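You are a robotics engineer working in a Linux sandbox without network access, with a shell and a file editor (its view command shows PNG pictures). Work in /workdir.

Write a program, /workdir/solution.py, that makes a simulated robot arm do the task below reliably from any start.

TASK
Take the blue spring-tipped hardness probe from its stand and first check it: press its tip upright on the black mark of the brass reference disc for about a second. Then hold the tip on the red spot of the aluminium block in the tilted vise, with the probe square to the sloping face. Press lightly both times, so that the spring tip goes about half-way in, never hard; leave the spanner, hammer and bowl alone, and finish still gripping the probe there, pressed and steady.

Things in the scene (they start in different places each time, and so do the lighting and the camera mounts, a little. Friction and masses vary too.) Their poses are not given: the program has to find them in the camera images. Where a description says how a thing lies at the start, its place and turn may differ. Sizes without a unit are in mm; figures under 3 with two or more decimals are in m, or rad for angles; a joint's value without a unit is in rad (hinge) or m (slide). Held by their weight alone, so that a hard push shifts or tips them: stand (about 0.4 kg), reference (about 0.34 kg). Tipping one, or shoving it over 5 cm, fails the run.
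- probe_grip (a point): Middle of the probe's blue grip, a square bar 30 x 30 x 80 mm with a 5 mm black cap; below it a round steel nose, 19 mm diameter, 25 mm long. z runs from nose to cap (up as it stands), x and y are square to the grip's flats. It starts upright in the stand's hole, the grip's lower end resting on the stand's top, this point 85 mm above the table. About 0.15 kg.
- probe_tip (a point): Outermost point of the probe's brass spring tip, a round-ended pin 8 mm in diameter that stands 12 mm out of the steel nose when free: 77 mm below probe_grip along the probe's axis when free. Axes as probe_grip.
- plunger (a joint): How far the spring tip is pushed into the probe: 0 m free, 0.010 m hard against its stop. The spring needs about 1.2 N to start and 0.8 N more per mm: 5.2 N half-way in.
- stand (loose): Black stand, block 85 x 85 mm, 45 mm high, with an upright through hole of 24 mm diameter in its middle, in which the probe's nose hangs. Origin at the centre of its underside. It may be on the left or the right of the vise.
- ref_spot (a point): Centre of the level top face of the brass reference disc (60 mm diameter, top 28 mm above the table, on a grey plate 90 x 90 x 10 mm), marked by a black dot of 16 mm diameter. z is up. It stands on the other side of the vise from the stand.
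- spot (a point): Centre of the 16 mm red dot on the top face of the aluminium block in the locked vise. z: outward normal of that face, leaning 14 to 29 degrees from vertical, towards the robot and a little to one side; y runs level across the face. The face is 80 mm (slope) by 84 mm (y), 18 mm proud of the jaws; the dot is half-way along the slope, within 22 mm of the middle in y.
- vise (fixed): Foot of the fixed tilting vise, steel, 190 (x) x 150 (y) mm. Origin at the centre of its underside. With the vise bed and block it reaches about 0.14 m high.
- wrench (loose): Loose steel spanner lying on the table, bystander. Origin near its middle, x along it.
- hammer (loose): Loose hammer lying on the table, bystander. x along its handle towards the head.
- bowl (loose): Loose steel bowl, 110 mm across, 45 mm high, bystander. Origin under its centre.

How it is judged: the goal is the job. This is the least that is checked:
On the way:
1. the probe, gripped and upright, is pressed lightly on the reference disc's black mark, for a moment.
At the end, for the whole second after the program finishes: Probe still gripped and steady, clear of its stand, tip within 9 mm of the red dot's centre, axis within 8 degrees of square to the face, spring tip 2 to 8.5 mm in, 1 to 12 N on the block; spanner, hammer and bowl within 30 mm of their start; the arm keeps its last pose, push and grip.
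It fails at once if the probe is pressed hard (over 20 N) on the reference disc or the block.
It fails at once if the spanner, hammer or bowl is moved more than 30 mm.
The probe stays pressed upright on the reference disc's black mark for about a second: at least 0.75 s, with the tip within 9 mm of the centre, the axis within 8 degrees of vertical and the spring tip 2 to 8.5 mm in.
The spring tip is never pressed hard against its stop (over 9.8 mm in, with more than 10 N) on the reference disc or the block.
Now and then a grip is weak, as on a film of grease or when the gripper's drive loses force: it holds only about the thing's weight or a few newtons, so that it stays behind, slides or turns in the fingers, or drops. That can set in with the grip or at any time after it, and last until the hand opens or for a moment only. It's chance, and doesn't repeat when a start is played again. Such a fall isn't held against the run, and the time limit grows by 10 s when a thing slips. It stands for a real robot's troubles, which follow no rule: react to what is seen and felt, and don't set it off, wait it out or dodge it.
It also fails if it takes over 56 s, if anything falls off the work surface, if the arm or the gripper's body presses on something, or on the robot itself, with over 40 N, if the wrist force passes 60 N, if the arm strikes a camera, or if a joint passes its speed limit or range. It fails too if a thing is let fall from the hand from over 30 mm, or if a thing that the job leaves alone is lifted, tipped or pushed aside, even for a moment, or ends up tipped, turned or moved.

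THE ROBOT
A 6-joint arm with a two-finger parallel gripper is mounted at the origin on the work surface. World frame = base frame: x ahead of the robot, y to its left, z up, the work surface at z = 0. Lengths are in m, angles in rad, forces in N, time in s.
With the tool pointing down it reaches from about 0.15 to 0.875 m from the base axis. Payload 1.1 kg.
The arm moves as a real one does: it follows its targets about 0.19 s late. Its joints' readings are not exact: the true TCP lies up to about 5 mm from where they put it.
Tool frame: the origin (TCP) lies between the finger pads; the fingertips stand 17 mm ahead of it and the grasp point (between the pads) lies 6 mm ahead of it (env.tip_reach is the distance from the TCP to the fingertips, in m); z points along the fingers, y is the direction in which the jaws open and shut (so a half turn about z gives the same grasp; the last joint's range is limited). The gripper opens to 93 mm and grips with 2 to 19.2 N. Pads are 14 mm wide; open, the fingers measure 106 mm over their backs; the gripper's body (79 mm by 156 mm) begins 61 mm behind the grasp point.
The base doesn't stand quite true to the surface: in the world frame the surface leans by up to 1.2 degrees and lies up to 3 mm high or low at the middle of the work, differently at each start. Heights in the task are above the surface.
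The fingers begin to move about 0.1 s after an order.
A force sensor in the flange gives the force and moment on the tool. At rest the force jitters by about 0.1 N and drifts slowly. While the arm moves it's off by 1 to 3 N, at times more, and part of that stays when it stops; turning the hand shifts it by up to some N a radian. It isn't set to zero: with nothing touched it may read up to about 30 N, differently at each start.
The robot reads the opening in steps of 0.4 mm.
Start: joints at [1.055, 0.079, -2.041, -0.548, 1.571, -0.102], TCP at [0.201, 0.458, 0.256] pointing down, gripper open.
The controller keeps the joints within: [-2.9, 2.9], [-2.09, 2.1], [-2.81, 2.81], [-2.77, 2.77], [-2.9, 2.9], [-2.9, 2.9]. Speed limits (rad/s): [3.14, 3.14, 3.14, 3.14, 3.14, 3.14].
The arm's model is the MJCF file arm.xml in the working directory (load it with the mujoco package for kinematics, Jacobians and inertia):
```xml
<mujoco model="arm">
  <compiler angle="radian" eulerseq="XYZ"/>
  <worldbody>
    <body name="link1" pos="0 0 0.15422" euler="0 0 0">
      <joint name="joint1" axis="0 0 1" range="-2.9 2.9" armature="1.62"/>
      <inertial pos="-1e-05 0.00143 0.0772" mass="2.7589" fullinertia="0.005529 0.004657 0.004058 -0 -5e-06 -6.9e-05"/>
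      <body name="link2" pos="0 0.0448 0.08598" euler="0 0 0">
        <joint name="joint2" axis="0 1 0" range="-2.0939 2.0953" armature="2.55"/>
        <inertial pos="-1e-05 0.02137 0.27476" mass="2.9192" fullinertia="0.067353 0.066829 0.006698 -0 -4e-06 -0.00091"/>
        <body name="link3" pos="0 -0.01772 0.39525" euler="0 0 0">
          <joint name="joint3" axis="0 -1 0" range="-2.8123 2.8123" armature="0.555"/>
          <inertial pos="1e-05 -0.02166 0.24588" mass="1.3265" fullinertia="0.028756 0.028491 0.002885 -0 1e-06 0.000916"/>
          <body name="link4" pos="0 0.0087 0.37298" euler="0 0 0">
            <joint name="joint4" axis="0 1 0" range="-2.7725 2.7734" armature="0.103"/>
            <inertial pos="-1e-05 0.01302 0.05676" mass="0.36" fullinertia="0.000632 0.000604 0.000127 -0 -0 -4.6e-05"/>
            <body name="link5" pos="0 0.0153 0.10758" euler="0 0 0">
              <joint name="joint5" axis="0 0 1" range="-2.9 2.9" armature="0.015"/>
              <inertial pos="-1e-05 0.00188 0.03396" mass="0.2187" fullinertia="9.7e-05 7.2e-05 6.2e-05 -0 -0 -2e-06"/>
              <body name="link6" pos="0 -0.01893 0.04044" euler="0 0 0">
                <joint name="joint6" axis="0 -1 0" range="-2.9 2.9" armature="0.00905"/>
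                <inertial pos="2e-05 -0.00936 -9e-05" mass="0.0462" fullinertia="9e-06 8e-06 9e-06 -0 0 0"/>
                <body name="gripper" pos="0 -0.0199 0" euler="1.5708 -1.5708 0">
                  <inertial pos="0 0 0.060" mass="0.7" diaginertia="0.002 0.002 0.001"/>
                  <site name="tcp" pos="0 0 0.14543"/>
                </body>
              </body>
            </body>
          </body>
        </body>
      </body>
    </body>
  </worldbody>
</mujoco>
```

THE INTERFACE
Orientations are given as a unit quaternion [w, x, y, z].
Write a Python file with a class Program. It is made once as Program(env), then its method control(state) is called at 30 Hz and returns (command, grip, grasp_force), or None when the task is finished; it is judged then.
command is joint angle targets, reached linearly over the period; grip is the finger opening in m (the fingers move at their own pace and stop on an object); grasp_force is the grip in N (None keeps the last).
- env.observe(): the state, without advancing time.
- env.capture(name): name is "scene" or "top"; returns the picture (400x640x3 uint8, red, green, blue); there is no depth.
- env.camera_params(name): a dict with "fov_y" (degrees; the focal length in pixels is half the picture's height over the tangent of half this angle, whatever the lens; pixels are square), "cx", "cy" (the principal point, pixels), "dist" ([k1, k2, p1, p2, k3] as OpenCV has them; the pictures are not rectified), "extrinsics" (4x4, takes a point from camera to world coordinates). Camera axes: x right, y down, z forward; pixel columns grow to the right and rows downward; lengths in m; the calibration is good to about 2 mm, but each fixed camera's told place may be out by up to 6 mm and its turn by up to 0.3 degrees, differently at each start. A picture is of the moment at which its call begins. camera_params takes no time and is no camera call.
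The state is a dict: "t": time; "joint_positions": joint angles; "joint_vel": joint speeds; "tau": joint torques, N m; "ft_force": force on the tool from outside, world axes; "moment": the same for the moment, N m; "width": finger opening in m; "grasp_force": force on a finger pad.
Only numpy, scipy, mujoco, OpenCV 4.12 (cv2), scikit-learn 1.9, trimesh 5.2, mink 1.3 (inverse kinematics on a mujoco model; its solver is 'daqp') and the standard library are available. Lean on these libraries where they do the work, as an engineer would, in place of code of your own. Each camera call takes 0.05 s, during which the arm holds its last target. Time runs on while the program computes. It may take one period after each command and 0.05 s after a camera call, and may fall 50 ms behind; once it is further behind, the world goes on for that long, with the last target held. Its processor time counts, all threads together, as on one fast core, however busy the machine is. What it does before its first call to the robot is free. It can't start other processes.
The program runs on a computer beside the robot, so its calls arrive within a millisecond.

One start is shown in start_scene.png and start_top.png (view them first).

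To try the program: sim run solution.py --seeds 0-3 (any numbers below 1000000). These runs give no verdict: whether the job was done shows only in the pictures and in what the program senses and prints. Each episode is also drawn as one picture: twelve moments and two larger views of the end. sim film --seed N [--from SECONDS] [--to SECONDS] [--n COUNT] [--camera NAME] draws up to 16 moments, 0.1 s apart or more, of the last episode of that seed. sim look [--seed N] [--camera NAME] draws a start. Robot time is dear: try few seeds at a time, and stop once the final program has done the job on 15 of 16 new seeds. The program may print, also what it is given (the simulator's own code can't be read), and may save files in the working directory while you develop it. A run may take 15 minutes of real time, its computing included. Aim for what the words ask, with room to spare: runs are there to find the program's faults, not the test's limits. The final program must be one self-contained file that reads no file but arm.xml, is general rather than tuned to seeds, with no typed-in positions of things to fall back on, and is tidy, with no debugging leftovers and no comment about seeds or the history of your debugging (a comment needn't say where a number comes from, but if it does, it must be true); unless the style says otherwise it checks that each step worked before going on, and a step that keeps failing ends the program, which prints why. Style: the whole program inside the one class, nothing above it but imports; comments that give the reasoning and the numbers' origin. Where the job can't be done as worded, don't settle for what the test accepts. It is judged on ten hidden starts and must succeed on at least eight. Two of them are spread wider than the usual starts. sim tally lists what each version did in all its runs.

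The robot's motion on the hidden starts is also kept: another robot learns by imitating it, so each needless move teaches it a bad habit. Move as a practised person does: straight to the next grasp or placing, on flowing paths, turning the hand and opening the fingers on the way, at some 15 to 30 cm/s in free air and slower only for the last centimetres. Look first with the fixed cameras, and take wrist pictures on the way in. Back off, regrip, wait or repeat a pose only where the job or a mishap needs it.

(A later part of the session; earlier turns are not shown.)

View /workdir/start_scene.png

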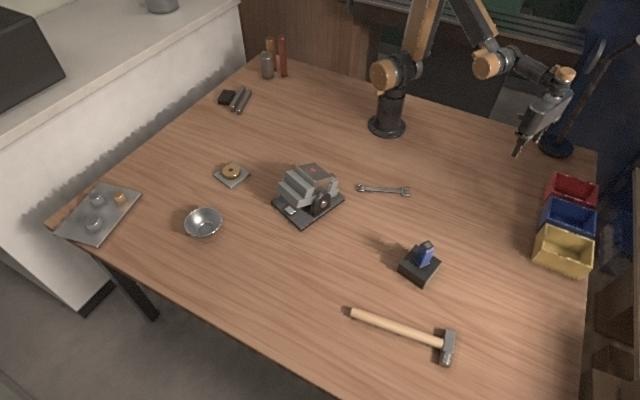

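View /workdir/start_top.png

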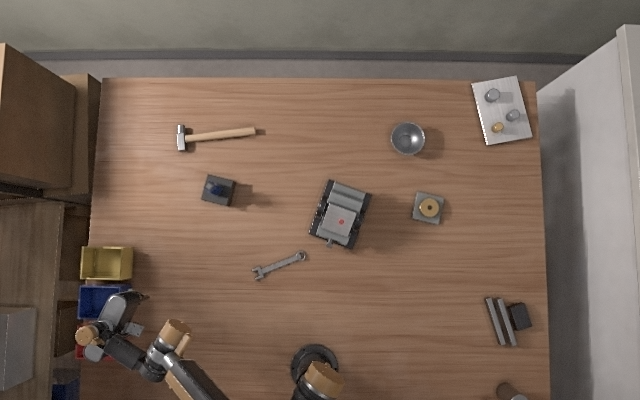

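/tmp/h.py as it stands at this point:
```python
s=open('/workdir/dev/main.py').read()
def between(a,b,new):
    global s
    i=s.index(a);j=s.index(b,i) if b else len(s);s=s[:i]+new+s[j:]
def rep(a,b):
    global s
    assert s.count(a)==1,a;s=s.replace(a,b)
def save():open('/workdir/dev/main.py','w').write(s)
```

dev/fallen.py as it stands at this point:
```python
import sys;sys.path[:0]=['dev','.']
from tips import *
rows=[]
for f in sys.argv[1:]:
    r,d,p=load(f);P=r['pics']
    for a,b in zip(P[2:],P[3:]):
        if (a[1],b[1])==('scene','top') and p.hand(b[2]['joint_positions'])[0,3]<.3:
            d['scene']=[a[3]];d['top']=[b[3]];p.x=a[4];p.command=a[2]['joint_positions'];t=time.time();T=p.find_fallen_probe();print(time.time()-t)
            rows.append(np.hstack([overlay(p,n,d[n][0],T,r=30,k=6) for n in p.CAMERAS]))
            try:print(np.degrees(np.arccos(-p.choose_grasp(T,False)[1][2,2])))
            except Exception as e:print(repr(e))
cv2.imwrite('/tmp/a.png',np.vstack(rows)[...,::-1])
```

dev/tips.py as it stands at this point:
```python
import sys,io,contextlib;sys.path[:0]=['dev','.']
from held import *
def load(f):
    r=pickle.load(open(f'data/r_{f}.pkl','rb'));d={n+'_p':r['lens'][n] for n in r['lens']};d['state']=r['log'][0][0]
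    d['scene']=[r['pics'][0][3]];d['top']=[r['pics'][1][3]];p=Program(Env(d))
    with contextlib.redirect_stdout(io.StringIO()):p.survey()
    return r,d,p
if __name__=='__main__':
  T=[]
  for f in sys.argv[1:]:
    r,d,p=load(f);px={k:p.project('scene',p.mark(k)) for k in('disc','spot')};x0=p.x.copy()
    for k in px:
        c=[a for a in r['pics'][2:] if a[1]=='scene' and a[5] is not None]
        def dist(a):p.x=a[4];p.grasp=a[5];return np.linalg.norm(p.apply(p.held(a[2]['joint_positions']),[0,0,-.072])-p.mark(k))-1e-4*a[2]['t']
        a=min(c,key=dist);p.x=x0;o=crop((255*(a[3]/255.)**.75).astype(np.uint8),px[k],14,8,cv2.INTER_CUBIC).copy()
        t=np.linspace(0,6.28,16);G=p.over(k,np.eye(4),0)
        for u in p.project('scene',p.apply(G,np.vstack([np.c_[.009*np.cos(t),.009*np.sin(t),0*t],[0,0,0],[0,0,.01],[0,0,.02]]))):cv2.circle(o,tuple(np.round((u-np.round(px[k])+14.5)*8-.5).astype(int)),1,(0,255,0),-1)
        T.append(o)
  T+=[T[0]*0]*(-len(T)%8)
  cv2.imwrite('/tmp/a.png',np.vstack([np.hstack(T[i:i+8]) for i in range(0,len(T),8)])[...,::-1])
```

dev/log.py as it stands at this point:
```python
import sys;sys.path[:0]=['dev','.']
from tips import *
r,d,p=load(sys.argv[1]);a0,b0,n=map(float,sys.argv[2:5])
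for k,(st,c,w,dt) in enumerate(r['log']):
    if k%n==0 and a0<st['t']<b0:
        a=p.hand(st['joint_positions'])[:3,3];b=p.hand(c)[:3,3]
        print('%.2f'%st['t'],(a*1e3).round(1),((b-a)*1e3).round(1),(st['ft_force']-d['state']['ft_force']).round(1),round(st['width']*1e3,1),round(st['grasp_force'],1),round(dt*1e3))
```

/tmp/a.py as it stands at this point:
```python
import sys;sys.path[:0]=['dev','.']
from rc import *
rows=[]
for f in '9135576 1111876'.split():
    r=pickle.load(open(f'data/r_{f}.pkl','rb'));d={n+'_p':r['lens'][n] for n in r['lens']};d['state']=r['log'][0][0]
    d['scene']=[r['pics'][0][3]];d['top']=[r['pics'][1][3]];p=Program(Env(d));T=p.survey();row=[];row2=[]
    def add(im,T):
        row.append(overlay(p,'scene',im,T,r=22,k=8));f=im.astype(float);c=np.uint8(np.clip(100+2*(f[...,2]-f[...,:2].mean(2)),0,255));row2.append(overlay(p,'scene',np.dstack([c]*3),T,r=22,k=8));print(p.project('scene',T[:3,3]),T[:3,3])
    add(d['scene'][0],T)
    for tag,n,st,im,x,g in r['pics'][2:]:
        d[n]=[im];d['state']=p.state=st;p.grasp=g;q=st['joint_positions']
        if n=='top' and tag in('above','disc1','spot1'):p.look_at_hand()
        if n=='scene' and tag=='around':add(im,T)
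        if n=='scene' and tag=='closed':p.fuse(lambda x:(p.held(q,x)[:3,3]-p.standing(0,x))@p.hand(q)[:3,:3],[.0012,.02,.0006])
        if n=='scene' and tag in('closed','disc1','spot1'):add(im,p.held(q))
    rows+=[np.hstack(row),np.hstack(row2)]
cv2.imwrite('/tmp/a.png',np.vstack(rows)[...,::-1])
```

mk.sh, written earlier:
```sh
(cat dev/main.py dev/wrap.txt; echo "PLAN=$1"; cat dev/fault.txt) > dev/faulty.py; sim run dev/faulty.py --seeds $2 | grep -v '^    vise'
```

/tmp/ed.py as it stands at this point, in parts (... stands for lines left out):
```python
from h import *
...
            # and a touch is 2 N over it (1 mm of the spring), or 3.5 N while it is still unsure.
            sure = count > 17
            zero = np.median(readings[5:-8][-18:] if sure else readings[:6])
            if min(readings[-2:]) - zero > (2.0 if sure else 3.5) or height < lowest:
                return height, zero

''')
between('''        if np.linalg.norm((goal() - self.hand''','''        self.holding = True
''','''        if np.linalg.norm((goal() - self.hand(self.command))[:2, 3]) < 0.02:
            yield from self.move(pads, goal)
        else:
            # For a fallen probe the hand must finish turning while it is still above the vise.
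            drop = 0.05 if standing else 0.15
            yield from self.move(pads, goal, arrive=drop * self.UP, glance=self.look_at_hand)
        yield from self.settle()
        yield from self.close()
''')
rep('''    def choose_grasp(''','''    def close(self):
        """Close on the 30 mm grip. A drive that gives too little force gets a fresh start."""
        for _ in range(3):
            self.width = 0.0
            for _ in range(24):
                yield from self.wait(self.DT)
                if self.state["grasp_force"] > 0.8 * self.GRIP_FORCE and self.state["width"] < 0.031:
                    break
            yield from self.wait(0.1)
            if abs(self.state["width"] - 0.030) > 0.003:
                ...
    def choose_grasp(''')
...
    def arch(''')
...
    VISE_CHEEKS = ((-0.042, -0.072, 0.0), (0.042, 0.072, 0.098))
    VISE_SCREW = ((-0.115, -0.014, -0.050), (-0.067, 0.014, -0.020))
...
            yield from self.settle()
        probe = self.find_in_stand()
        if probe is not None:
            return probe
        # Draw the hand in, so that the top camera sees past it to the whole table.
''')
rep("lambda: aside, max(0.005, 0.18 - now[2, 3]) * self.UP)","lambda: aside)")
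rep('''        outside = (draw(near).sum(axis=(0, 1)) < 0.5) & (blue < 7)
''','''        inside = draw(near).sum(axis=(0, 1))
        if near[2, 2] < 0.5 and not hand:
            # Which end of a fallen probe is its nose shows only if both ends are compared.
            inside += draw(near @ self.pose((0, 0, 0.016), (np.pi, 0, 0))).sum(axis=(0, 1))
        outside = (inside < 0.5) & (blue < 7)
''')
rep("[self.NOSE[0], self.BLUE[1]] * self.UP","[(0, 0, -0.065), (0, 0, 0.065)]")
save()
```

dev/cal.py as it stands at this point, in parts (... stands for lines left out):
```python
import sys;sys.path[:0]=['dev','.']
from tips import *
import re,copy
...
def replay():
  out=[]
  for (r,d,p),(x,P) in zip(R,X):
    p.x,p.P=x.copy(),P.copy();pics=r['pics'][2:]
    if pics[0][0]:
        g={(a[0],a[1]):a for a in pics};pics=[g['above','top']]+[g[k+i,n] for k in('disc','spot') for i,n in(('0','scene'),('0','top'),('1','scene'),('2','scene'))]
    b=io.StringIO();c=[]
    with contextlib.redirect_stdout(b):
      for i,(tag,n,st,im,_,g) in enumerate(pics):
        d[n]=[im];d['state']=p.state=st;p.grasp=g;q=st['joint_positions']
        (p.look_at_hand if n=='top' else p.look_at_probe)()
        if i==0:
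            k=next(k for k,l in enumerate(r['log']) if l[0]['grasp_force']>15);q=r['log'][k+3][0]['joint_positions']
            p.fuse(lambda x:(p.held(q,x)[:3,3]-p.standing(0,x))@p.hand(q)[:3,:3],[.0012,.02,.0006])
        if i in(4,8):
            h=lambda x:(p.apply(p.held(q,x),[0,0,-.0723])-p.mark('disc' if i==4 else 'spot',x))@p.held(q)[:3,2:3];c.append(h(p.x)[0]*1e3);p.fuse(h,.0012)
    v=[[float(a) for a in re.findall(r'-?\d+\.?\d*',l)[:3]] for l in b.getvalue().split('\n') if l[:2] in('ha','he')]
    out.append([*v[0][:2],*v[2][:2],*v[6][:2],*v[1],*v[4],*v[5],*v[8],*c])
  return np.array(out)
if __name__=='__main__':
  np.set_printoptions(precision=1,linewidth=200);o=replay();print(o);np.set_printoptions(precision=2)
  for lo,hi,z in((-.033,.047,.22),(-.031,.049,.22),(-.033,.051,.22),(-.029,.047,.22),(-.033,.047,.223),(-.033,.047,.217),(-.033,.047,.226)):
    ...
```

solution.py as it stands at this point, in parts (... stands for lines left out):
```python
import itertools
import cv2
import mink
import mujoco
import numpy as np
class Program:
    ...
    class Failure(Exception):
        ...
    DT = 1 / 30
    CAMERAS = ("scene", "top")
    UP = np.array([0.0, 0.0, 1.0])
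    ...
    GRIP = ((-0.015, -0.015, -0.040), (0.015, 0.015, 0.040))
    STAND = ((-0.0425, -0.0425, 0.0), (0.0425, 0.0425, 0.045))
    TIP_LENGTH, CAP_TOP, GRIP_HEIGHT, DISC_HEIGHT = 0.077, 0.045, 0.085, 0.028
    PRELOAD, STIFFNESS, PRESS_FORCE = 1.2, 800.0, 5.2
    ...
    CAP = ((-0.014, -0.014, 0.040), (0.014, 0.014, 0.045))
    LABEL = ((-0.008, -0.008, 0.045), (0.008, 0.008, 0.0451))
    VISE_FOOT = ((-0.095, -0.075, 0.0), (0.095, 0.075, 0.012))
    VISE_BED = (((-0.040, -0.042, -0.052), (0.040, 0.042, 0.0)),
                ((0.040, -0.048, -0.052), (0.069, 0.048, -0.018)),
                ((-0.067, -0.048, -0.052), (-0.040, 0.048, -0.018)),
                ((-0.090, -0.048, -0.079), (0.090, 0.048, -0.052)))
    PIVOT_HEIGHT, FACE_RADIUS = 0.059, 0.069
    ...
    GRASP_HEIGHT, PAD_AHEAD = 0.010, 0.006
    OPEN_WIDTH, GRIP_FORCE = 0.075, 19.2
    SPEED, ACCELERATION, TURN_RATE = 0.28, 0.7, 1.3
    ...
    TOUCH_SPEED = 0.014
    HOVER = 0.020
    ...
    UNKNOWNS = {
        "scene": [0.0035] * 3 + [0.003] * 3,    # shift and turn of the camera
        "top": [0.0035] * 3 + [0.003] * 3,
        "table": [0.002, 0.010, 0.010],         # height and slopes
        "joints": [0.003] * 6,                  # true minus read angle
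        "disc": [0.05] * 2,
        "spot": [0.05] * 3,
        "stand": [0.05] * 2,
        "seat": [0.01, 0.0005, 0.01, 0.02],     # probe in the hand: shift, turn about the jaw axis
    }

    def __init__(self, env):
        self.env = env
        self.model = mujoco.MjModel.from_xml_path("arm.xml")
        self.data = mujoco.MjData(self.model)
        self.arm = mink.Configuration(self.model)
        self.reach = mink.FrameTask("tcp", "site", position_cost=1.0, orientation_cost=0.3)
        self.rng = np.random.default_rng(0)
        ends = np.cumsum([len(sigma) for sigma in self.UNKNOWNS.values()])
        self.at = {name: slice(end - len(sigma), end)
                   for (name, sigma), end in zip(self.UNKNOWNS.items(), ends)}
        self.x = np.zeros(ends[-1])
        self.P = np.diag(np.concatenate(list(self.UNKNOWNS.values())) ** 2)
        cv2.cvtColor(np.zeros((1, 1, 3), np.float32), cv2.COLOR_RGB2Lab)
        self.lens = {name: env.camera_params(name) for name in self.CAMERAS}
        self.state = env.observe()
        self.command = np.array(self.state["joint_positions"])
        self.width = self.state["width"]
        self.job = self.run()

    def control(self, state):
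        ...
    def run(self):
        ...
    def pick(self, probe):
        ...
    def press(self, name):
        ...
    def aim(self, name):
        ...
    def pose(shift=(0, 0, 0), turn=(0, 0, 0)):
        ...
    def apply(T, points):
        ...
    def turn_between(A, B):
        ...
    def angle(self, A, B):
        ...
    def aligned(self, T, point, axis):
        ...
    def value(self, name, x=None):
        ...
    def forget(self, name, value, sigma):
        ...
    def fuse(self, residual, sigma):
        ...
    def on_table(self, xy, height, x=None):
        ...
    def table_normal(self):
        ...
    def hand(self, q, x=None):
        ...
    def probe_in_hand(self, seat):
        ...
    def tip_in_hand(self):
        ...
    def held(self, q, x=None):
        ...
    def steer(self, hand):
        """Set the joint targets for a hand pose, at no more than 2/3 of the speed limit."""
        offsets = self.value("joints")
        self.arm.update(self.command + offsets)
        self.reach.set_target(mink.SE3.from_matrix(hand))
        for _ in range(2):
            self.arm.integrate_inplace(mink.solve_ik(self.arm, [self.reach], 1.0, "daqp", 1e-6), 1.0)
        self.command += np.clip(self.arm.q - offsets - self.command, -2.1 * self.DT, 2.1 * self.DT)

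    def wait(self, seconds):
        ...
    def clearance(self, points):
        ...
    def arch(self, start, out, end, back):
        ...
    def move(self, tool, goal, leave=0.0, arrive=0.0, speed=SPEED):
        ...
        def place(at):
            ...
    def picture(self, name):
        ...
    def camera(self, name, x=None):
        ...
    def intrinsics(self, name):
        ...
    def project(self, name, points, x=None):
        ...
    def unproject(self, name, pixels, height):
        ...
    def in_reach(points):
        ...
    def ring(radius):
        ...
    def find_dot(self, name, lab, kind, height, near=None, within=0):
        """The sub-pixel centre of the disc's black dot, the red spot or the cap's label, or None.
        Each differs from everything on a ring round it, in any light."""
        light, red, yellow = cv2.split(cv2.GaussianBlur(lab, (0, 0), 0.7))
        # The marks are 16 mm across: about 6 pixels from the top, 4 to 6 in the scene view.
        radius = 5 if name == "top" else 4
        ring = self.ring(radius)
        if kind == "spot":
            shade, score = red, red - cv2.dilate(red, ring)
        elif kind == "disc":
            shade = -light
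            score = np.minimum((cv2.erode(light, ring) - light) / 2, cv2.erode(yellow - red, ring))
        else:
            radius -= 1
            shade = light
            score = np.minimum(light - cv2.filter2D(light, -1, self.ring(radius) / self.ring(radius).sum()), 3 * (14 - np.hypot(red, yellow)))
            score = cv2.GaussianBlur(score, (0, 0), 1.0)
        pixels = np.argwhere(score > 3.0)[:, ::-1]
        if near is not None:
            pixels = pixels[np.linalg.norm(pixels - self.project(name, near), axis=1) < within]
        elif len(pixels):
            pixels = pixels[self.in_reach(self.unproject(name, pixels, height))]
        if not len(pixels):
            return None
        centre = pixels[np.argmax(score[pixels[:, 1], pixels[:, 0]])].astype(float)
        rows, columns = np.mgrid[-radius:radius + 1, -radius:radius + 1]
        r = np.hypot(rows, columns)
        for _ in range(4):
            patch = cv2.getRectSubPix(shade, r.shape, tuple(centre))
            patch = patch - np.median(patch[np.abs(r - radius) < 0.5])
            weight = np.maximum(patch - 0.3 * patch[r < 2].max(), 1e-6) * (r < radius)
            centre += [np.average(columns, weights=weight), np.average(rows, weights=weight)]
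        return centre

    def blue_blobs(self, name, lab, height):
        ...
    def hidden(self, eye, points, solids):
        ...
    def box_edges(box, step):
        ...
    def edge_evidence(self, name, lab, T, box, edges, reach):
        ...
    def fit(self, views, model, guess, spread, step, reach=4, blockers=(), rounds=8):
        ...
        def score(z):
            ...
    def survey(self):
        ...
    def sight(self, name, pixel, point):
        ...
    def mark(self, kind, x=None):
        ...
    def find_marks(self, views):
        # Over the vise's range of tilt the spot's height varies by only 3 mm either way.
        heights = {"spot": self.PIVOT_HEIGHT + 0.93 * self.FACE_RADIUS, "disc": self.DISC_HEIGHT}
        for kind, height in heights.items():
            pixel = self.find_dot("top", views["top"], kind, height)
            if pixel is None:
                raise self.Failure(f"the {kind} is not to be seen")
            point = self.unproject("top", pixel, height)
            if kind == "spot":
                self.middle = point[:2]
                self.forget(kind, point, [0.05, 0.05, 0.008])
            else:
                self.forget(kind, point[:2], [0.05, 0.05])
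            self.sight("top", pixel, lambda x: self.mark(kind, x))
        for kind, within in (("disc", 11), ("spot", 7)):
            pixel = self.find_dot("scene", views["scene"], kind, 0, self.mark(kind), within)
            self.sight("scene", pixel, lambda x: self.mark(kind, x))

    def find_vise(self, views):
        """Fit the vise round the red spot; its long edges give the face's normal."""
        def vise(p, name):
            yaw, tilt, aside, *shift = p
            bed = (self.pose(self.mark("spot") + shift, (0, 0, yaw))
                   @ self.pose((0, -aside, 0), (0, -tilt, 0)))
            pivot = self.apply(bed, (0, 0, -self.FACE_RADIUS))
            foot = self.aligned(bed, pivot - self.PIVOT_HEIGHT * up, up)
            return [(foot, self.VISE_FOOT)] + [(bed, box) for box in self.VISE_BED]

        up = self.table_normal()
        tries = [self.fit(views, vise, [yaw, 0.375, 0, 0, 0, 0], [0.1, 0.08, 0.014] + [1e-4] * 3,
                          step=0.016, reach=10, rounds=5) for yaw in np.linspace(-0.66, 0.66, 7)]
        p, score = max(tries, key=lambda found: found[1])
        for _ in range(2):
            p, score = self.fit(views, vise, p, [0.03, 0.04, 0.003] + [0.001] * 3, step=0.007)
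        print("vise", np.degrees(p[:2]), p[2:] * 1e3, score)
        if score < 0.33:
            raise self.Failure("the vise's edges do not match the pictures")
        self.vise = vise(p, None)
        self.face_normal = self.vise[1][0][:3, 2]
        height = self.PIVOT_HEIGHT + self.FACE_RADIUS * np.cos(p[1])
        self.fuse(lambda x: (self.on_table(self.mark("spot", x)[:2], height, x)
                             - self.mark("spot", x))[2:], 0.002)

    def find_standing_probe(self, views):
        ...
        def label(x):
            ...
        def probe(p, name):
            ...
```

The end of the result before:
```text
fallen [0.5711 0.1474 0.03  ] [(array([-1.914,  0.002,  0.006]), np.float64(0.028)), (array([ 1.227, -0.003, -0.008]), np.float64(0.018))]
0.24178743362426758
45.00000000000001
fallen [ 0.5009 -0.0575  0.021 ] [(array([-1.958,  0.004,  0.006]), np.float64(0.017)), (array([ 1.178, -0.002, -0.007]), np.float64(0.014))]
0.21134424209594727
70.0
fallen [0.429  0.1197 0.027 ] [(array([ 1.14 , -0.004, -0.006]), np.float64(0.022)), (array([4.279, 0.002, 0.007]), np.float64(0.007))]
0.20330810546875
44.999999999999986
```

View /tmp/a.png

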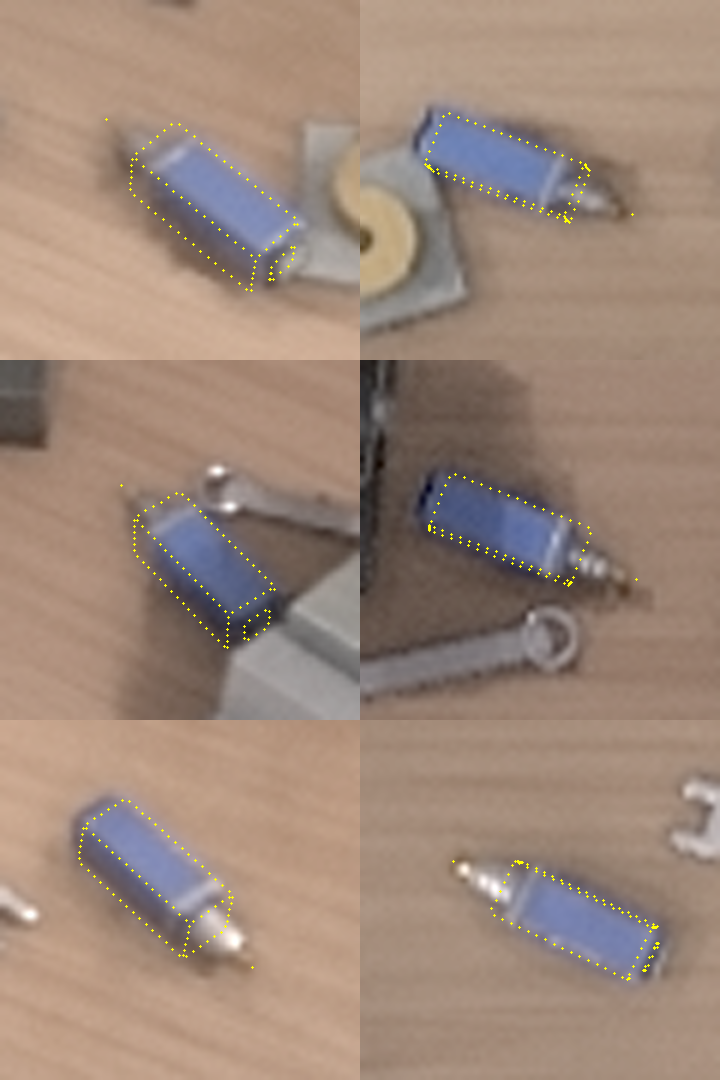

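```bash
cd /workdir; cat > /tmp/ed.py <<'E'
from h import *
between("        inside = draw(near)","        clear = 1.0","        outside = (draw(near).sum(axis=(0, 1)) < 0.5) & (blue < 7)\n")
rep("[(0, 0, -0.065), (0, 0, 0.065)]","[self.NOSE[0], self.CAP[1]] * self.UP")
rep("""            solids = [*before, (T, self.BLUE), (T, self.NOSE), *behind]
""","""            solids = [*before, *((T, box) for box in parts), *behind]
""")
rep("""        before, behind = [], []
""","""        parts = [self.CAP, self.BLUE, self.NOSE]
        if (eye - near[:3, 3]) @ near[:3, 2] < 0:
            parts.reverse()
        before, behind = [], []
""")
rep("cover[len(before), :4]","cover[len(before) + 1]")
rep("np.diag([0.05] * 4 + [20])","np.diag([0.05] * 6 + [20])")
rep("-0.031), (0.0143, 0.0143, 0.047","-0.032), (0.0143, 0.0143, 0.040")
between("        # Either end may be the nose.","        if misfit > 0.25","""        # Just beyond the ends of the blue lie the black cap and the pale steel of the nose.
        heading, way = np.arctan2(y, x), np.array([x, y, 0])
        beyond = np.outer([1, -1], np.linspace(0.036, 0.042, 4))[..., None] * way + centre
        light = cv2.remap(views[name], np.float32(self.project(name, beyond)), None, cv2.INTER_LINEAR)
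        print("ends", light[..., 0].round()) #DBG
        if light[0, :, 0].min() > light[1, :, 0].min():
            heading += np.pi

        # Lying flat is by far the likeliest, so another pose must match clearly better.
        seen = {name: views[name] for name in blobs}
        lying, misfit = best(flat, [(heading, 0, 0)], [0.2, 0.006, 0.006])
        if misfit > 0.05:
            starts = [(heading, 0, roll, 0, 0, 0) for roll in (-0.4, 0.4)]
            propped, less = best(probe, starts, [0.2] * 3 + [0.006] * 3)
            if less < 0.6 * misfit:
                lying, misfit = propped, less
""")
rep('''        if misfit > 0.12:
            return False
''','''        # The fingers cannot still hold a probe that is 45 mm from where they had it.
        if misfit > 0.12 or np.linalg.norm(p[1:]) > 0.045:
            return False
''')
rep('''            self.forget("seat", seat + [0, 0, 0, p[0]], [0.005, 0.0005, 0.02, 0.2])
''','''            self.forget("seat", seat + [0, 0, 0, p[0]], self.SLIPPED)
            self.shifts += 1
''')
rep('''    def __init__''','''    SLIPPED = [0.005, 0.0005, 0.02, 0.2]        # the seat's deviations after a slip

    def __init__''')
rep("        self.holding = True\n","        self.holding, self.shifts = True, 0\n")
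rep('''        for _ in range(3):
            goal = self.over''','''        for _ in range(2):
            if self.shifts > 1:
                raise self.Mishap("the probe keeps shifting in the fingers")
            goal = self.over''')
rep('''self.Failure(f"three presses all ended off the {kind}")''','''self.Mishap(f"two presses both ended off the {kind}")''')
between("            if len(steady) * self.DT >= seconds","            self.steer(goal @ self.pose((0, 0, height)) @ untip)",'''            # Travel that the spring does not account for is the probe sliding up the fingers.
            slid = touched - now - max(force - self.PRELOAD, 0) / self.STIFFNESS
            if slid > 0.003:
                self.forget("seat", self.value("seat"), self.SLIPPED)
            if slid > 0.008:
                raise self.Mishap("the probe slid in the fingers under the press")
            if len(steady) * self.DT >= seconds and np.ptp(steady[-12:]) < 0.0006:
                return np.mean(forces[-10:])
''')
save()
E
python /tmp/ed.py; python dev/fallen.py 7646662 2543281 6752393 699480
python - <<'E'
s=open('/workdir/dev/cal.py').read()
i=s.index("  for lo,hi,z")
s=s[:i]+'''  for lo,hi,z in((-.032,.040,.014),(-.032,.040,.012),(-.030,.040,.012),(-.030,.042,.013),(-.034,.040,.012)):
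    Program.BLUE=((-.0143,-.0143,lo),(.0143,.0143,hi));Program.CAP=((-z,-z,hi),(z,z,.045));R=[load(f) for f in sys.argv[1:]];X=[(p.x.copy(),p.P.copy()) for r,d,p in R];o=replay();print(lo,hi,z,'\\n',o.mean(0),'\\n',np.sqrt((o*o).mean(0)))
'''
open('/workdir/dev/cal.py','w').write(s.replace("p.x,p.P=x.copy(),P.copy();","p.x,p.P=x.copy(),P.copy();p.shifts=0;"))
E
OMP_NUM_THREADS=1 python dev/cal.py 9135576 7818184 338088 8496269
```

View /tmp/a.png

```text
ends [[49. 44. 41. 42.]
 [43. 34. 29. 33.]]
fallen [0.5711 0.1474 0.03  ] [(array([ 1.228, -0.002, -0.003]), np.float64(0.013))]
0.071258544921875
45.00000000000001
ends [[40. 35. 32. 44.]
 [26. 21. 12.  9.]]
fallen [ 0.5009 -0.0575  0.021 ] [(array([ 1.182, -0.001, -0.004]), np.float64(0.013))]
0.0927889347076416
70.0
ends [[52. 50. 49. 52.]
 [38. 28. 28. 36.]]
fallen [0.429  0.1197 0.027 ] [(array([4.283, 0.001, 0.003]), np.float64(0.005))]
0.16588068008422852
44.999999999999986
ends [[36. 32. 29. 38.]
 [54. 50. 43. 38.]]
fallen [ 0.4924 -0.0918  0.021 ] [(array([-1.983,  0.002,  0.003]), np.float64(0.007))]
0.11715245246887207
44.999999999999986
[[ 1.9  1.1  0.3 -1.  -0.1  0.8  0.1 -0.1  1.3  0.5 -0.5  1.2  0.1  0.4  1.   0.1  0.4  0.8  2.4 -0.3]
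 [ 1.7  1.7 -1.4  0.1  0.6  0.7  0.3 -2.2  1.6 -0.  -0.9  1.7 -0.1 -0.2  2.  -0.   0.2  0.9 -2.2  1.4]
 [ 2.5 -1.   1.1  0.8  0.3  0.  -0.3 -2.3 -1.8 -0.4 -0.7 -0.4  0.1  0.1 -1.6  0.   0.1  0.6  1.8 -1.9]
 [-1.  -1.3 -0.3  1.   0.   0.3  0.2 -0.6  0.9 -0.2 -0.6 -0.1 -0.  -0.1 -0.2 -0.5 -0.   1.   3.4  0.3]]
-0.032 0.04 0.014 
 [ 1.27  0.14 -0.07  0.25  0.17  0.46  0.09 -1.33  0.5  -0.04 -0.67  0.6   0.04  0.05  0.3  -0.07  0.16  0.83  1.37 -0.16] 
 [1.86 1.31 0.95 0.83 0.32 0.57 0.24 1.63 1.44 0.31 0.69 1.06 0.09 0.23 1.38 0.24 0.23 0.84 2.53 1.21]
-0.032 0.04 0.012 
 [ 1.31  0.21 -0.08  0.25  0.21  0.5   0.1  -1.21  0.15 -0.03 -0.65  0.45  0.03  0.1   0.3  -0.09  0.23  0.75  1.29 -0.24] 
 [1.84 1.34 0.88 0.83 0.31 0.59 0.23 1.57 1.37 0.31 0.67 0.94 0.12 0.25 1.2  0.25 0.29 0.78 2.53 1.24]
-0.03 0.04 0.012 
 [ 1.27  0.17  0.08  0.25  0.25  0.54  0.14 -1.    0.32 -0.01 -0.65  0.3  -0.04  0.3   0.57 -0.14  0.43  0.9   0.33 -1.09] 
 [1.86 1.29 0.93 0.83 0.36 0.65 0.23 1.37 1.3  0.29 0.66 0.86 0.11 0.41 1.21 0.26 0.45 0.92 2.32 1.65]
-0.03 0.042 0.013 
 [ 1.31  0.14  0.04  0.29  0.22  0.54  0.14 -1.01  0.07 -0.01 -0.66  0.35 -0.03  0.34  0.42 -0.16  0.43  0.78  0.17 -1.26] 
 [1.84 1.31 0.94 0.84 0.34 0.6  0.24 1.42 1.37 0.29 0.67 0.88 0.12 0.45 1.29 0.25 0.47 0.81 2.34 1.84]
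-0.034 0.04 0.012 
 [ 1.24  0.25  0.25  0.21  0.17  0.54  0.07 -1.39 -0.05 -0.03 -0.64  1.1  -0.03  0.11  0.52 -0.08  0.15  0.75  2.97  0.94] 
 [1.83 1.3  1.37 0.94 0.37 0.64 0.29 1.73 1.42 0.34 0.67 1.38 0.17 0.44 1.03 0.26 0.25 0.83 3.78 1.31]
```

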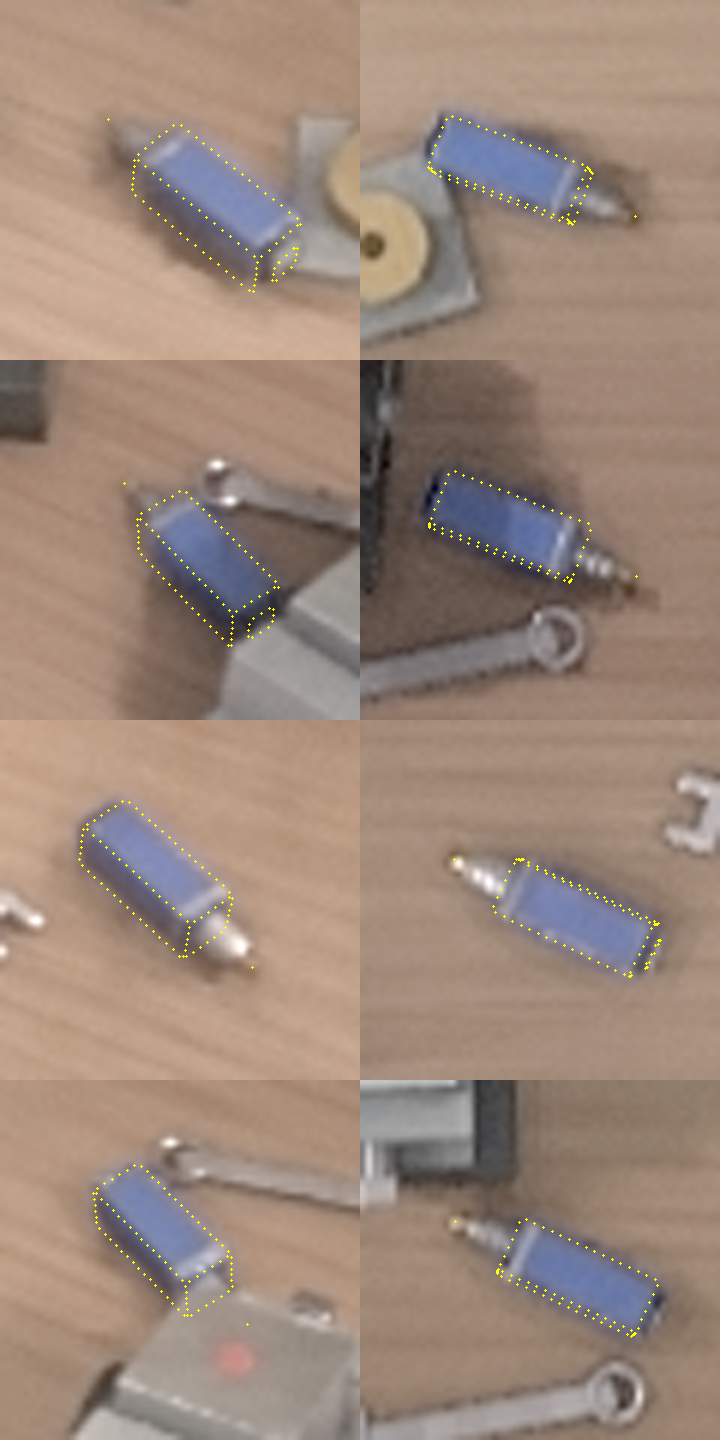

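```bash
cd /workdir; cat > /tmp/ed.py <<'E'
from h import *
rep("-0.032), (0.0143","-0.031), (0.0143");rep("expected) > 2.5","expected) > 3.0")
rep("light[0, :, 0].min() > light[1, :, 0].min()","light[0, :, 0].mean() > light[1, :, 0].mean()")
rep("score = np.minimum((cv2.erode(light, ring) - light) / 2, cv2.erode(yellow - red, ring))","""brass = cv2.erode(yellow - red, ring)
            score = np.minimum(0.3 * (cv2.erode(light, ring) - light), 0.6 * brass)""")
rep('("spot", 7)','("spot", 9)')
save()
E
python /tmp/ed.py; python - <<'E'
s=open('dev/fault.txt').read()
s=s.replace("        return q,w,f","""        if kind=='belief': s.x[s.at['seat']]+=[0,0,-.018,.25]; s.ended=True
        if kind=='press' and s.holding and s.job.gi_yieldfrom and getattr(s.job.gi_yieldfrom.gi_yieldfrom,'__name__','')=='hold': w=.0301; f=2.0
        return q,w,f""")
open('dev/fault.txt','w').write(s)
E
sh dev/mk.sh "{5273807:('belief',1.0),8356224:('press',0)}" 10-11; cat dev/main.py dev/wrap.txt > dev/logged.py; sim run dev/logged.py --seeds 100-105 | tee /tmp/r.log | grep -v drawn; python dev/tips.py $(grep -o 'r_[0-9]*' /tmp/r.log | cut -c3-) 5273807 8356224
```

View /tmp/a.png

```text
seed 10: ran (17.55 s, 0.43 s of it while the program computed)
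  peaks (forces smoothed over 0.04 s; joint_speed as a share of its limit): {'wrist_N': 3.9, 'joint_speed': 0.29}
  printed:
    probe [-11.  -8.] [ 0.0003 -0.0023] 0.011
    hand [ 0.3 -0.7] 0.35
    At 3.8 s the probe left the fingers.
    probe [-11.  -4.] [ 0.0006 -0.0008] 0.01
    hand [ 0.15 -0.45] 0.37
    held [ 0.36 -1.28] 0.7 0.014 [-0.2 -0.   0.6 -0. ]
    hand [-1.    0.85] 0.37
    held [ 0.02 -0.63] 1.2 0.017 [-0.8 -0.1 -1.1  1.5]
    held [ 0.05 -0.91] 0.4 0.022 [-0.8 -0.1 -1.3  3.8]
    On the disc: 5.2 N, 0.4 mm and 0.0 degrees off.
    held [-0.09 -0.31] 1.5 0.019 [-0.7 -0.1 -1.7  4.4]
    hand [0.45 0.15] 0.42
    held [-0.31 -0.1 ] 0.9 0.028 [-0.7 -0.1 -1.9  6.9]
    held [-0.26  0.22] 0.7 0.037 [-0.8 -0.1 -1.7  8.2]
    On the spot: 4.9 N, 0.6 mm and 0.1 degrees off.
    FILE data/r_5273807.pkl
seed 11: ran (32.9 s, 0.23 s of it while the program computed)
  peaks (forces smoothed over 0.04 s; joint_speed as a share of its limit): {'wrist_N': 12.17, 'joint_speed': 0.3}
  printed:
    probe [27. 32.] [-0.0001  0.0024] 0.007
    hand [0.45 1.55] 0.37
    held [ 0.01 -2.87] 2.3 0.054 [ 0.4 -0.   0.5  0. ]
    hand [1.3  0.45] 0.33
    held [0.02 0.35] 3.3 0.029 [-0.3 -0.1 -3.3  5. ]
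    At 11.7 s the probe slid in the fingers under the press.
    held [-0.92 -3.11] 0.8 0.032 [-0.2 -0.1 -3.2 11.2]
    At 14.7 s the probe is seen to have shifted in the fingers.
    hand [2.  1.3] 0.38
    held [-0.7  -0.49] -0.8 0.039 [ -0.1  -0.1 -12.6  25. ]
    probe [74. 87.] [-0.0031  0.0031] 0.013
    held [-1.41  1.35] 2.3 0.029 [ 0.1  0.  -0.3  0. ]
    hand [0.15 0.  ] 0.34
    held [0.19 1.04] 1.0 0.031 [0.3 0.2 0.9 5. ]
    held [0.04 0.83] 0.3 0.04 [0.8 0.2 1.2 7.1]
    On the disc: 4.8 N, 0.6 mm and 0.1 degrees off.
    held [0.92 1.81] -0.2 0.023 [1.2 0.3 1.3 7.7]
    hand [0.6 0.1] 0.41
    held [-0.24  0.41] 0.7 0.023 [2.  0.3 2.3 7.4]
    held [-0.4   0.76] 0.5 0.026 [1.8 0.3 2.7 8.4]
    On the spot: 4.9 N, 0.8 mm and 0.1 degrees off.
    FILE data/r_8356224.pkl
seed 10 drawn, picture: /workdir/pics/film_33_10.png
seed 11 drawn, picture: /workdir/pics/film_33_11.png
2 run
seed 100: ran (14.42 s, 0.23 s of it while the program computed)
  peaks (forces smoothed over 0.04 s; joint_speed as a share of its limit): {'wrist_N': 3.92, 'joint_speed': 0.31}
  printed:
    vise [-18.25168238  26.46162275] [ 4.25901949  1.36407148 -0.53861714 -0.69456439] 0.5257880104290236
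    probe [73. 86.] [-0.0004  0.0007] 0.011
    hand [2.45 0.45] 0.24
    held [ 1.04 -1.95] 2.7 0.027 [ 0.2 -0.   0.5  0. ]
    hand [ 1.   -0.45] 0.38
    held [-0.72 -1.14] 4.1 0.023 [ 1.6 -0.1 -1.1  5.8]
    held [-0.53 -0.9 ] 2.5 0.03 [ 1.1 -0.1 -1.6 13.8]
    On the disc: 5.0 N, 0.5 mm and 0.2 degrees off.
    held [-0.68  0.25] 0.3 0.038 [ 0.9 -0.2 -1.9 18.1]
    hand [0.45 0.55] 0.33
    held [-0.12  0.31] -0.5 0.03 [ 1.2 -0.1 -0.7 18.7]
    held [-0.07  0.6 ] -0.5 0.032 [ 1.3 -0.1 -0.3 18. ]
    On the spot: 4.9 N, 0.6 mm and 0.1 degrees off.
    FILE data/r_1914939.pkl
seed 101: ran (14.55 s, 0.23 s of it while the program computed)
  peaks (forces smoothed over 0.04 s; joint_speed as a share of its limit): {'wrist_N': 4.25, 'joint_speed': 0.36}
  printed:
    vise [ 3.4401856 18.2822689] [18.81256269  0.67310629  0.04429102 -0.91201428] 0.562099896141943
    probe [16. 13.] [0.     0.0063] 0.014
    hand [ 1.45 -1.85] 0.37
    held [ 0.27 -0.88] 2.4 0.024 [ 0.3 -0.   0.6  0. ]
    hand [-1.15  1.3 ] 0.37
    held [-0.47 -0.55] 2.1 0.022 [-0.9 -0.  -0.8  5. ]
    held [-0.31 -1.21] 2.2 0.033 [-1.3 -0.  -1.1  9.1]
    On the disc: 5.2 N, 0.4 mm and 0.2 degrees off.
    held [-0.48  0.86] 0.3 0.016 [-1.5 -0.  -1.7 13. ]
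    hand [0.  0.6] 0.45
    held [0.19 0.61] -0.2 0.021 [-1.4 -0.  -0.6 13.6]
    held [0.1  0.62] 0.3 0.024 [-1.1  0.  -0.2 13.3]
    On the spot: 4.9 N, 0.8 mm and 0.1 degrees off.
    FILE data/r_2647594.pkl
seed 102: ran (14.72 s, 0.2 s of it while the program computed)
  peaks (forces smoothed over 0.04 s; joint_speed as a share of its limit): {'wrist_N': 4.61, 'joint_speed': 0.3}
  printed:
    vise [-8.14111667 23.22743237] [-3.13273264  0.95160471 -0.06042095  0.86385557] 0.5503378281015483
    probe [-8. -9.] [-0.0036 -0.0003] 0.014
    hand [ 1.45 -0.3 ] 0.28
    held [ 0.16 -1.06] 2.3 0.021 [ 0.1 -0.   0.5  0. ]
    hand [-0.85 -0.3 ] 0.32
    held [ 0.24 -0.61] 2.5 0.026 [-0.2 -0.1 -0.6  5. ]
    held [ 0.16 -0.67] 2.0 0.03 [-0.1 -0.1 -0.9  9.8]
    On the disc: 5.2 N, 0.0 mm and 0.2 degrees off.
    held [-0.24  0.01] 2.0 0.029 [ 0.1 -0.1 -1.5 13.2]
    hand [-0.55  0.  ] 0.4
    held [-0.27  0.03] 0.1 0.037 [-0.3 -0.1 -1.1 16.3]
    held [-0.18  0.09] -0.1 0.039 [-0.4 -0.1 -0.9 16.5]
    On the spot: 5.2 N, 0.4 mm and 0.1 degrees off.
    FILE data/r_137967.pkl
seed 103: ran (16.09 s, 0.21 s of it while the program computed)
  peaks (forces smoothed over 0.04 s; joint_speed as a share of its limit): {'wrist_N': 3.91, 'joint_speed': 0.31}
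  printed:
    vise [15.25261236 25.18265135] [-16.54076383   1.23309254   0.4657569    0.25299539] 0.5429156876121664
    probe [-5. -2.] [-0.0002  0.0014] 0.008
    hand [-0.7  0.7] 0.41
    held [-2.88 -0.85] 1.7 0.019 [ 0.4 -0.   0.6  0. ]
    hand [ 0.15 -0.7 ] 0.39
    held [-0.37 -0.5 ] -0.8 0.057 [-1.6  0.1 -0.9  3.5]
    held [-0.23 -0.18] -1.4 0.083 [-2.1  0.1 -1.1  1.9]
    On the disc: 5.5 N, 0.4 mm and 0.2 degrees off.
    held [-0.33  0.44] 0.4 0.02 [-2.1  0.1 -1.4 -0.4]
    hand [-0.55  0.55] 0.38
    held [-0.18  0.65] -0.7 0.023 [-2.4  0.1 -0.5  0.2]
    held [-0.26  0.39] -0.7 0.02 [-2.5  0.1  0.4 -0.7]
    On the spot: 5.1 N, 0.6 mm and 0.1 degrees off.
    FILE data/r_455411.pkl
seed 104: ran (15.57 s, 0.22 s of it while the program computed)
  peaks (forces smoothed over 0.04 s; joint_speed as a share of its limit): {'wrist_N': 3.57, 'joint_speed': 0.25}
  printed:
    vise [-14.92275253  18.06467491] [11.13941023 -0.10766283  0.02131316 -1.35589188] 0.5717311958896808
    probe [52. 48.] [0.0016 0.0008] 0.013
    hand [0.15 0.7 ] 0.43
    held [ 0.26 -0.05] 1.0 0.022 [ 0.4 -0.   0.7  0. ]
    hand [1.85 0.3 ] 0.35
    held [ 0.46 -0.23] 2.1 0.033 [ 1.8 -0.  -0.8  2.3]
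    held [ 0.2  -0.16] 0.5 0.034 [ 1.9 -0.1 -1.2  6.3]
    On the disc: 5.0 N, 0.3 mm and 0.1 degrees off.
    held [-0.18  0.26] 0.4 0.028 [ 1.5 -0.1 -0.6  7.1]
    hand [0.45 0.85] 0.42
    held [-0.27  0.09] -0.0 0.031 [ 1.8 -0.1 -0.   7.8]
    held [-0.21  0.07] 1.4 0.032 [ 1.6 -0.1  0.2  7.8]
    On the spot: 4.9 N, 0.7 mm and 0.2 degrees off.
    FILE data/r_6277548.pkl
seed 105: ran (14.87 s, 0.39 s of it while the program computed)
  peaks (forces smoothed over 0.04 s; joint_speed as a share of its limit): {'wrist_N': 3.88, 'joint_speed': 0.24}
  printed:
    vise [ 0.03180015 18.17799075] [-13.85976811   0.35807359   0.05154155  -1.020635  ] 0.5287334258267566
    probe [-18. -15.] [-0.0002 -0.0021] 0.018
    hand [ 0.45 -2.15] 0.32
    held [ 0.78 -0.96] 1.7 0.018 [ 0.1 -0.   0.6  0. ]
    hand [-0.15  0.7 ] 0.35
    held [-0.14 -0.44] 3.0 0.018 [ 0.4 -0.  -0.4  3.6]
    held [-0.15 -0.38] 1.8 0.023 [ 0.3 -0.  -0.7  9.3]
    On the disc: 5.0 N, 0.3 mm and 0.1 degrees off.
    held [-0.23 -0.35] 0.9 0.018 [ 0.1 -0.1 -0.6 12.4]
    hand [0.85 0.  ] 0.46
    held [ 0.1  -0.24] 0.7 0.028 [ 0.3 -0.1 -0.8 13.7]
    held [0.03 0.05] 0.8 0.031 [ 0.3 -0.1 -1.1 14.8]
    On the spot: 5.0 N, 0.5 mm and 0.1 degrees off.
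    FILE data/r_7689453.pkl
6 run
```

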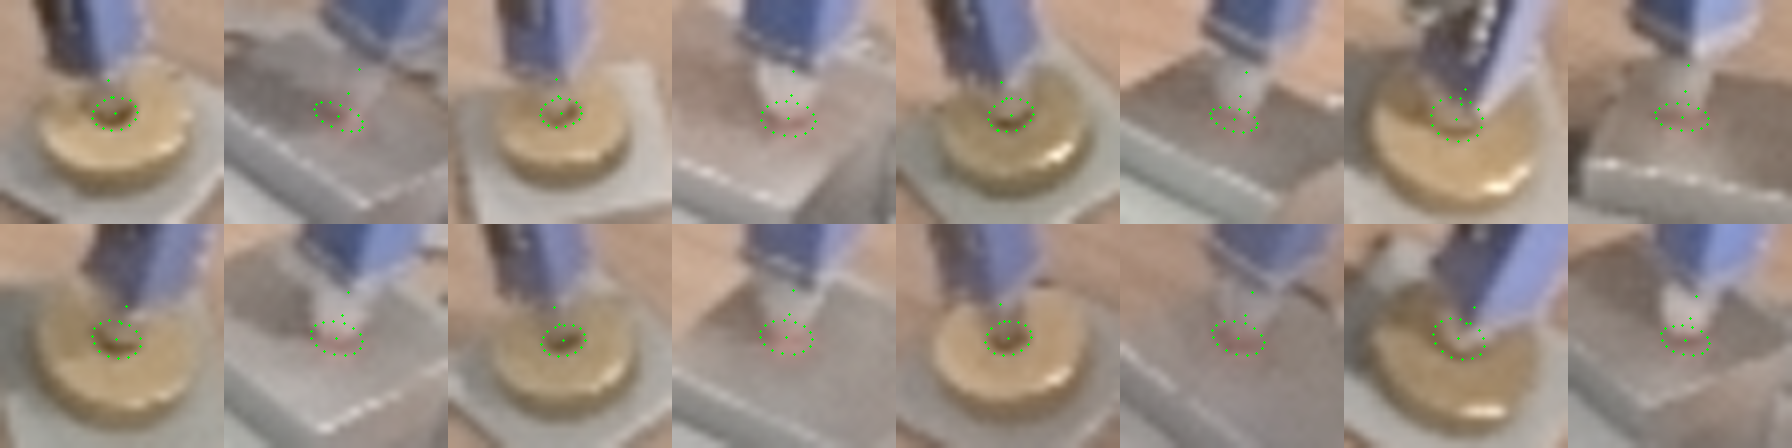

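```bash
cd /workdir; python dev/log.py 5273807 2.6 4.0 3; cat > /tmp/a.py <<'E'
import sys;sys.path[:0]=['dev','.']
from tips import *
rows=[[],[],[]]
for f in '1914939 2647594 137967 455411 6277548 7689453'.split():
    r,d,p=load(f);P=r['pics'];o=[]
    for j,(i,k) in enumerate(((3,3),(6,7),(10,None))):
        tag,n,st,im,x,g=P[i];p.x=r['x'] if k is None else P[k][4];p.grasp=g;q=st['joint_positions'];T=p.held(q)
        rows[j].append(overlay(p,'scene',im,T,p.hand_solids(q),r=21,k=7))
        L=p.apply(T,[0,0,.045]);u=p.find_dot('scene',cv2.cvtColor(np.float32(im)/255,cv2.COLOR_RGB2Lab),'label',0,L,3);o.append(None if u is None else (u-p.project('scene',L)).round(2))
    print(f,o)
cv2.imwrite('/tmp/a.png',np.vstack([np.hstack(r) for r in rows])[...,::-1])
E
python /tmp/a.py; python dev/log.py 2647594 6 10 10; sim film --seed 101 --from 7.8 --to 8.4 --n 1 --camera top
```

View /tmp/a.png

```text
2.68 [439.8 191.5 108.7] [-0.1  0.3 -6.5] [-0.1 -0.7 -0.6] 70.1 0.0 0
2.78 [439.9 191.6 105.2] [-0.2  0.3 -2.9] [-0.5 -0.7 -0.2] 70.1 0.0 0
2.88 [440.1 191.6 103.9] [-0.4  0.2 -1.7] [-0.1 -0.5  0.4] 70.1 0.0 0
2.98 [440.1 191.7 103.3] [-0.4  0.2 -1. ] [-0.2 -0.4  0.7] 51.5 0.0 0
3.08 [440.1 191.7 103. ] [-0.4  0.2 -0.8] [-0.4 -0.9  2.1] 29.9 19.0 0
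3.18 [440.2 191.7 103. ] [-0.4  0.2  0.3] [-1.2 -1.3  3.7] 29.9 19.0 17
3.28 [440.1 191.7 102.9] [-0.4  0.1  5.6] [-0.1 -0.7  0.9] 29.9 5.0 1
3.38 [439.1 191.4 102.8] [ 0.6  0.4 18.5] [ 0.2 -0.3 -0.1] 29.9 4.0 0
3.48 [438.  191.1 107.6] [ 1.8  0.6 33.5] [ 0.4 -1.  -1.7] 29.9 3.9 3
3.58 [438.3 191.1 119.8] [ 2.7 -3.4 40.4] [-0.4 -1.1 -1.4] 29.9 3.9 1
3.68 [438.9 191.  137. ] [  6.9 -20.2  37.7] [-0.5 -0.8  0.6] 29.9 3.9 0
3.78 [441.1 185.4 154.5] [  9.3 -31.   27.4] [-0.3 -0.2  0.4] 17.4 0.0 0
3.88 [445.5 171.9 169.2] [  4.9 -17.5  12.7] [-0.6 -1.3  0.7] 2.3 0.0 0
3.98 [448.4 161.6 177. ] [ 2.  -7.2  4.9] [ 0.7 -0.5 -0. ] 20.5 0.0 0
1914939 [array([-0.29, -3.26]), array([-1.97, -1.53]), array([2.09, 0.82])]
2647594 [array([ 1.78, -2.54]), array([ 0.43, -0.91]), array([ 1.96, -1.4 ])]
137967 [array([-1.49, -3.5 ]), array([-0.97, -1.2 ]), array([3.36, 1.36])]
455411 [array([-1.89,  0.22]), None, array([ 0.86, -2.64])]
6277548 [array([0.49, 0.42]), array([0.36, 0.84]), array([ 0.42, -0.34])]
7689453 [array([-0.54, -2.02]), array([-1.75, -1.11]), array([ 1.51, -1.44])]
6.20 [ 430.6 -291.5  136. ] [ 0.7 -1.  -3.8] [-2.8 -1.7 -1.2] 29.9 19.1 1
6.53 [ 431.8 -293.1  131.2] [ 0.1  0.5 -3.6] [-2.6 -1.9 -0.8] 29.9 19.1 0
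6.87 [ 431.9 -293.   126.2] [ 0.   0.4 -3.3] [-2.2 -1.7 -1.1] 29.9 19.1 0
7.20 [ 431.9 -292.7  121.4] [ 0.   0.  -3.1] [-3.  -2.  -1.2] 29.9 19.1 0
7.53 [ 432.3 -293.   117.3] [-0.3  0.3 -3. ] [-3.6 -1.7  2. ] 29.9 19.1 4
7.87 [ 432.3 -293.   115.2] [-0.4  0.3 -0.5] [-2.9 -1.6  3.7] 29.9 19.1 0
8.20 [ 432.3 -292.9  115.1] [-0.3  0.2 -0.3] [-2.5 -1.5  4. ] 29.9 19.1 1
8.53 [ 432.2 -292.9  115. ] [-0.2  0.2 -0.2] [-2.2 -1.9  4.1] 29.9 19.1 2
8.92 [ 432.1 -292.8  114.9] [-0.2  0.1  6.2] [-1.6 -2.   4.2] 29.9 19.1 0
9.25 [ 430.3 -289.4  135.3] [17.6 18.2 38.8] [-2.6 -3.1 -2.1] 29.9 19.1 1
9.58 [ 463.2 -247.3  185.7] [32.3 43.2 27.6] [-2.3 -2.  -0.5] 29.9 19.1 0
9.92 [ 510.2 -180.2  219.2] [33.5 44.4 20. ] [-1.8 -2.3  0.3] 29.9 19.1 1
picture: /workdir/pics/part_1_101.png
```

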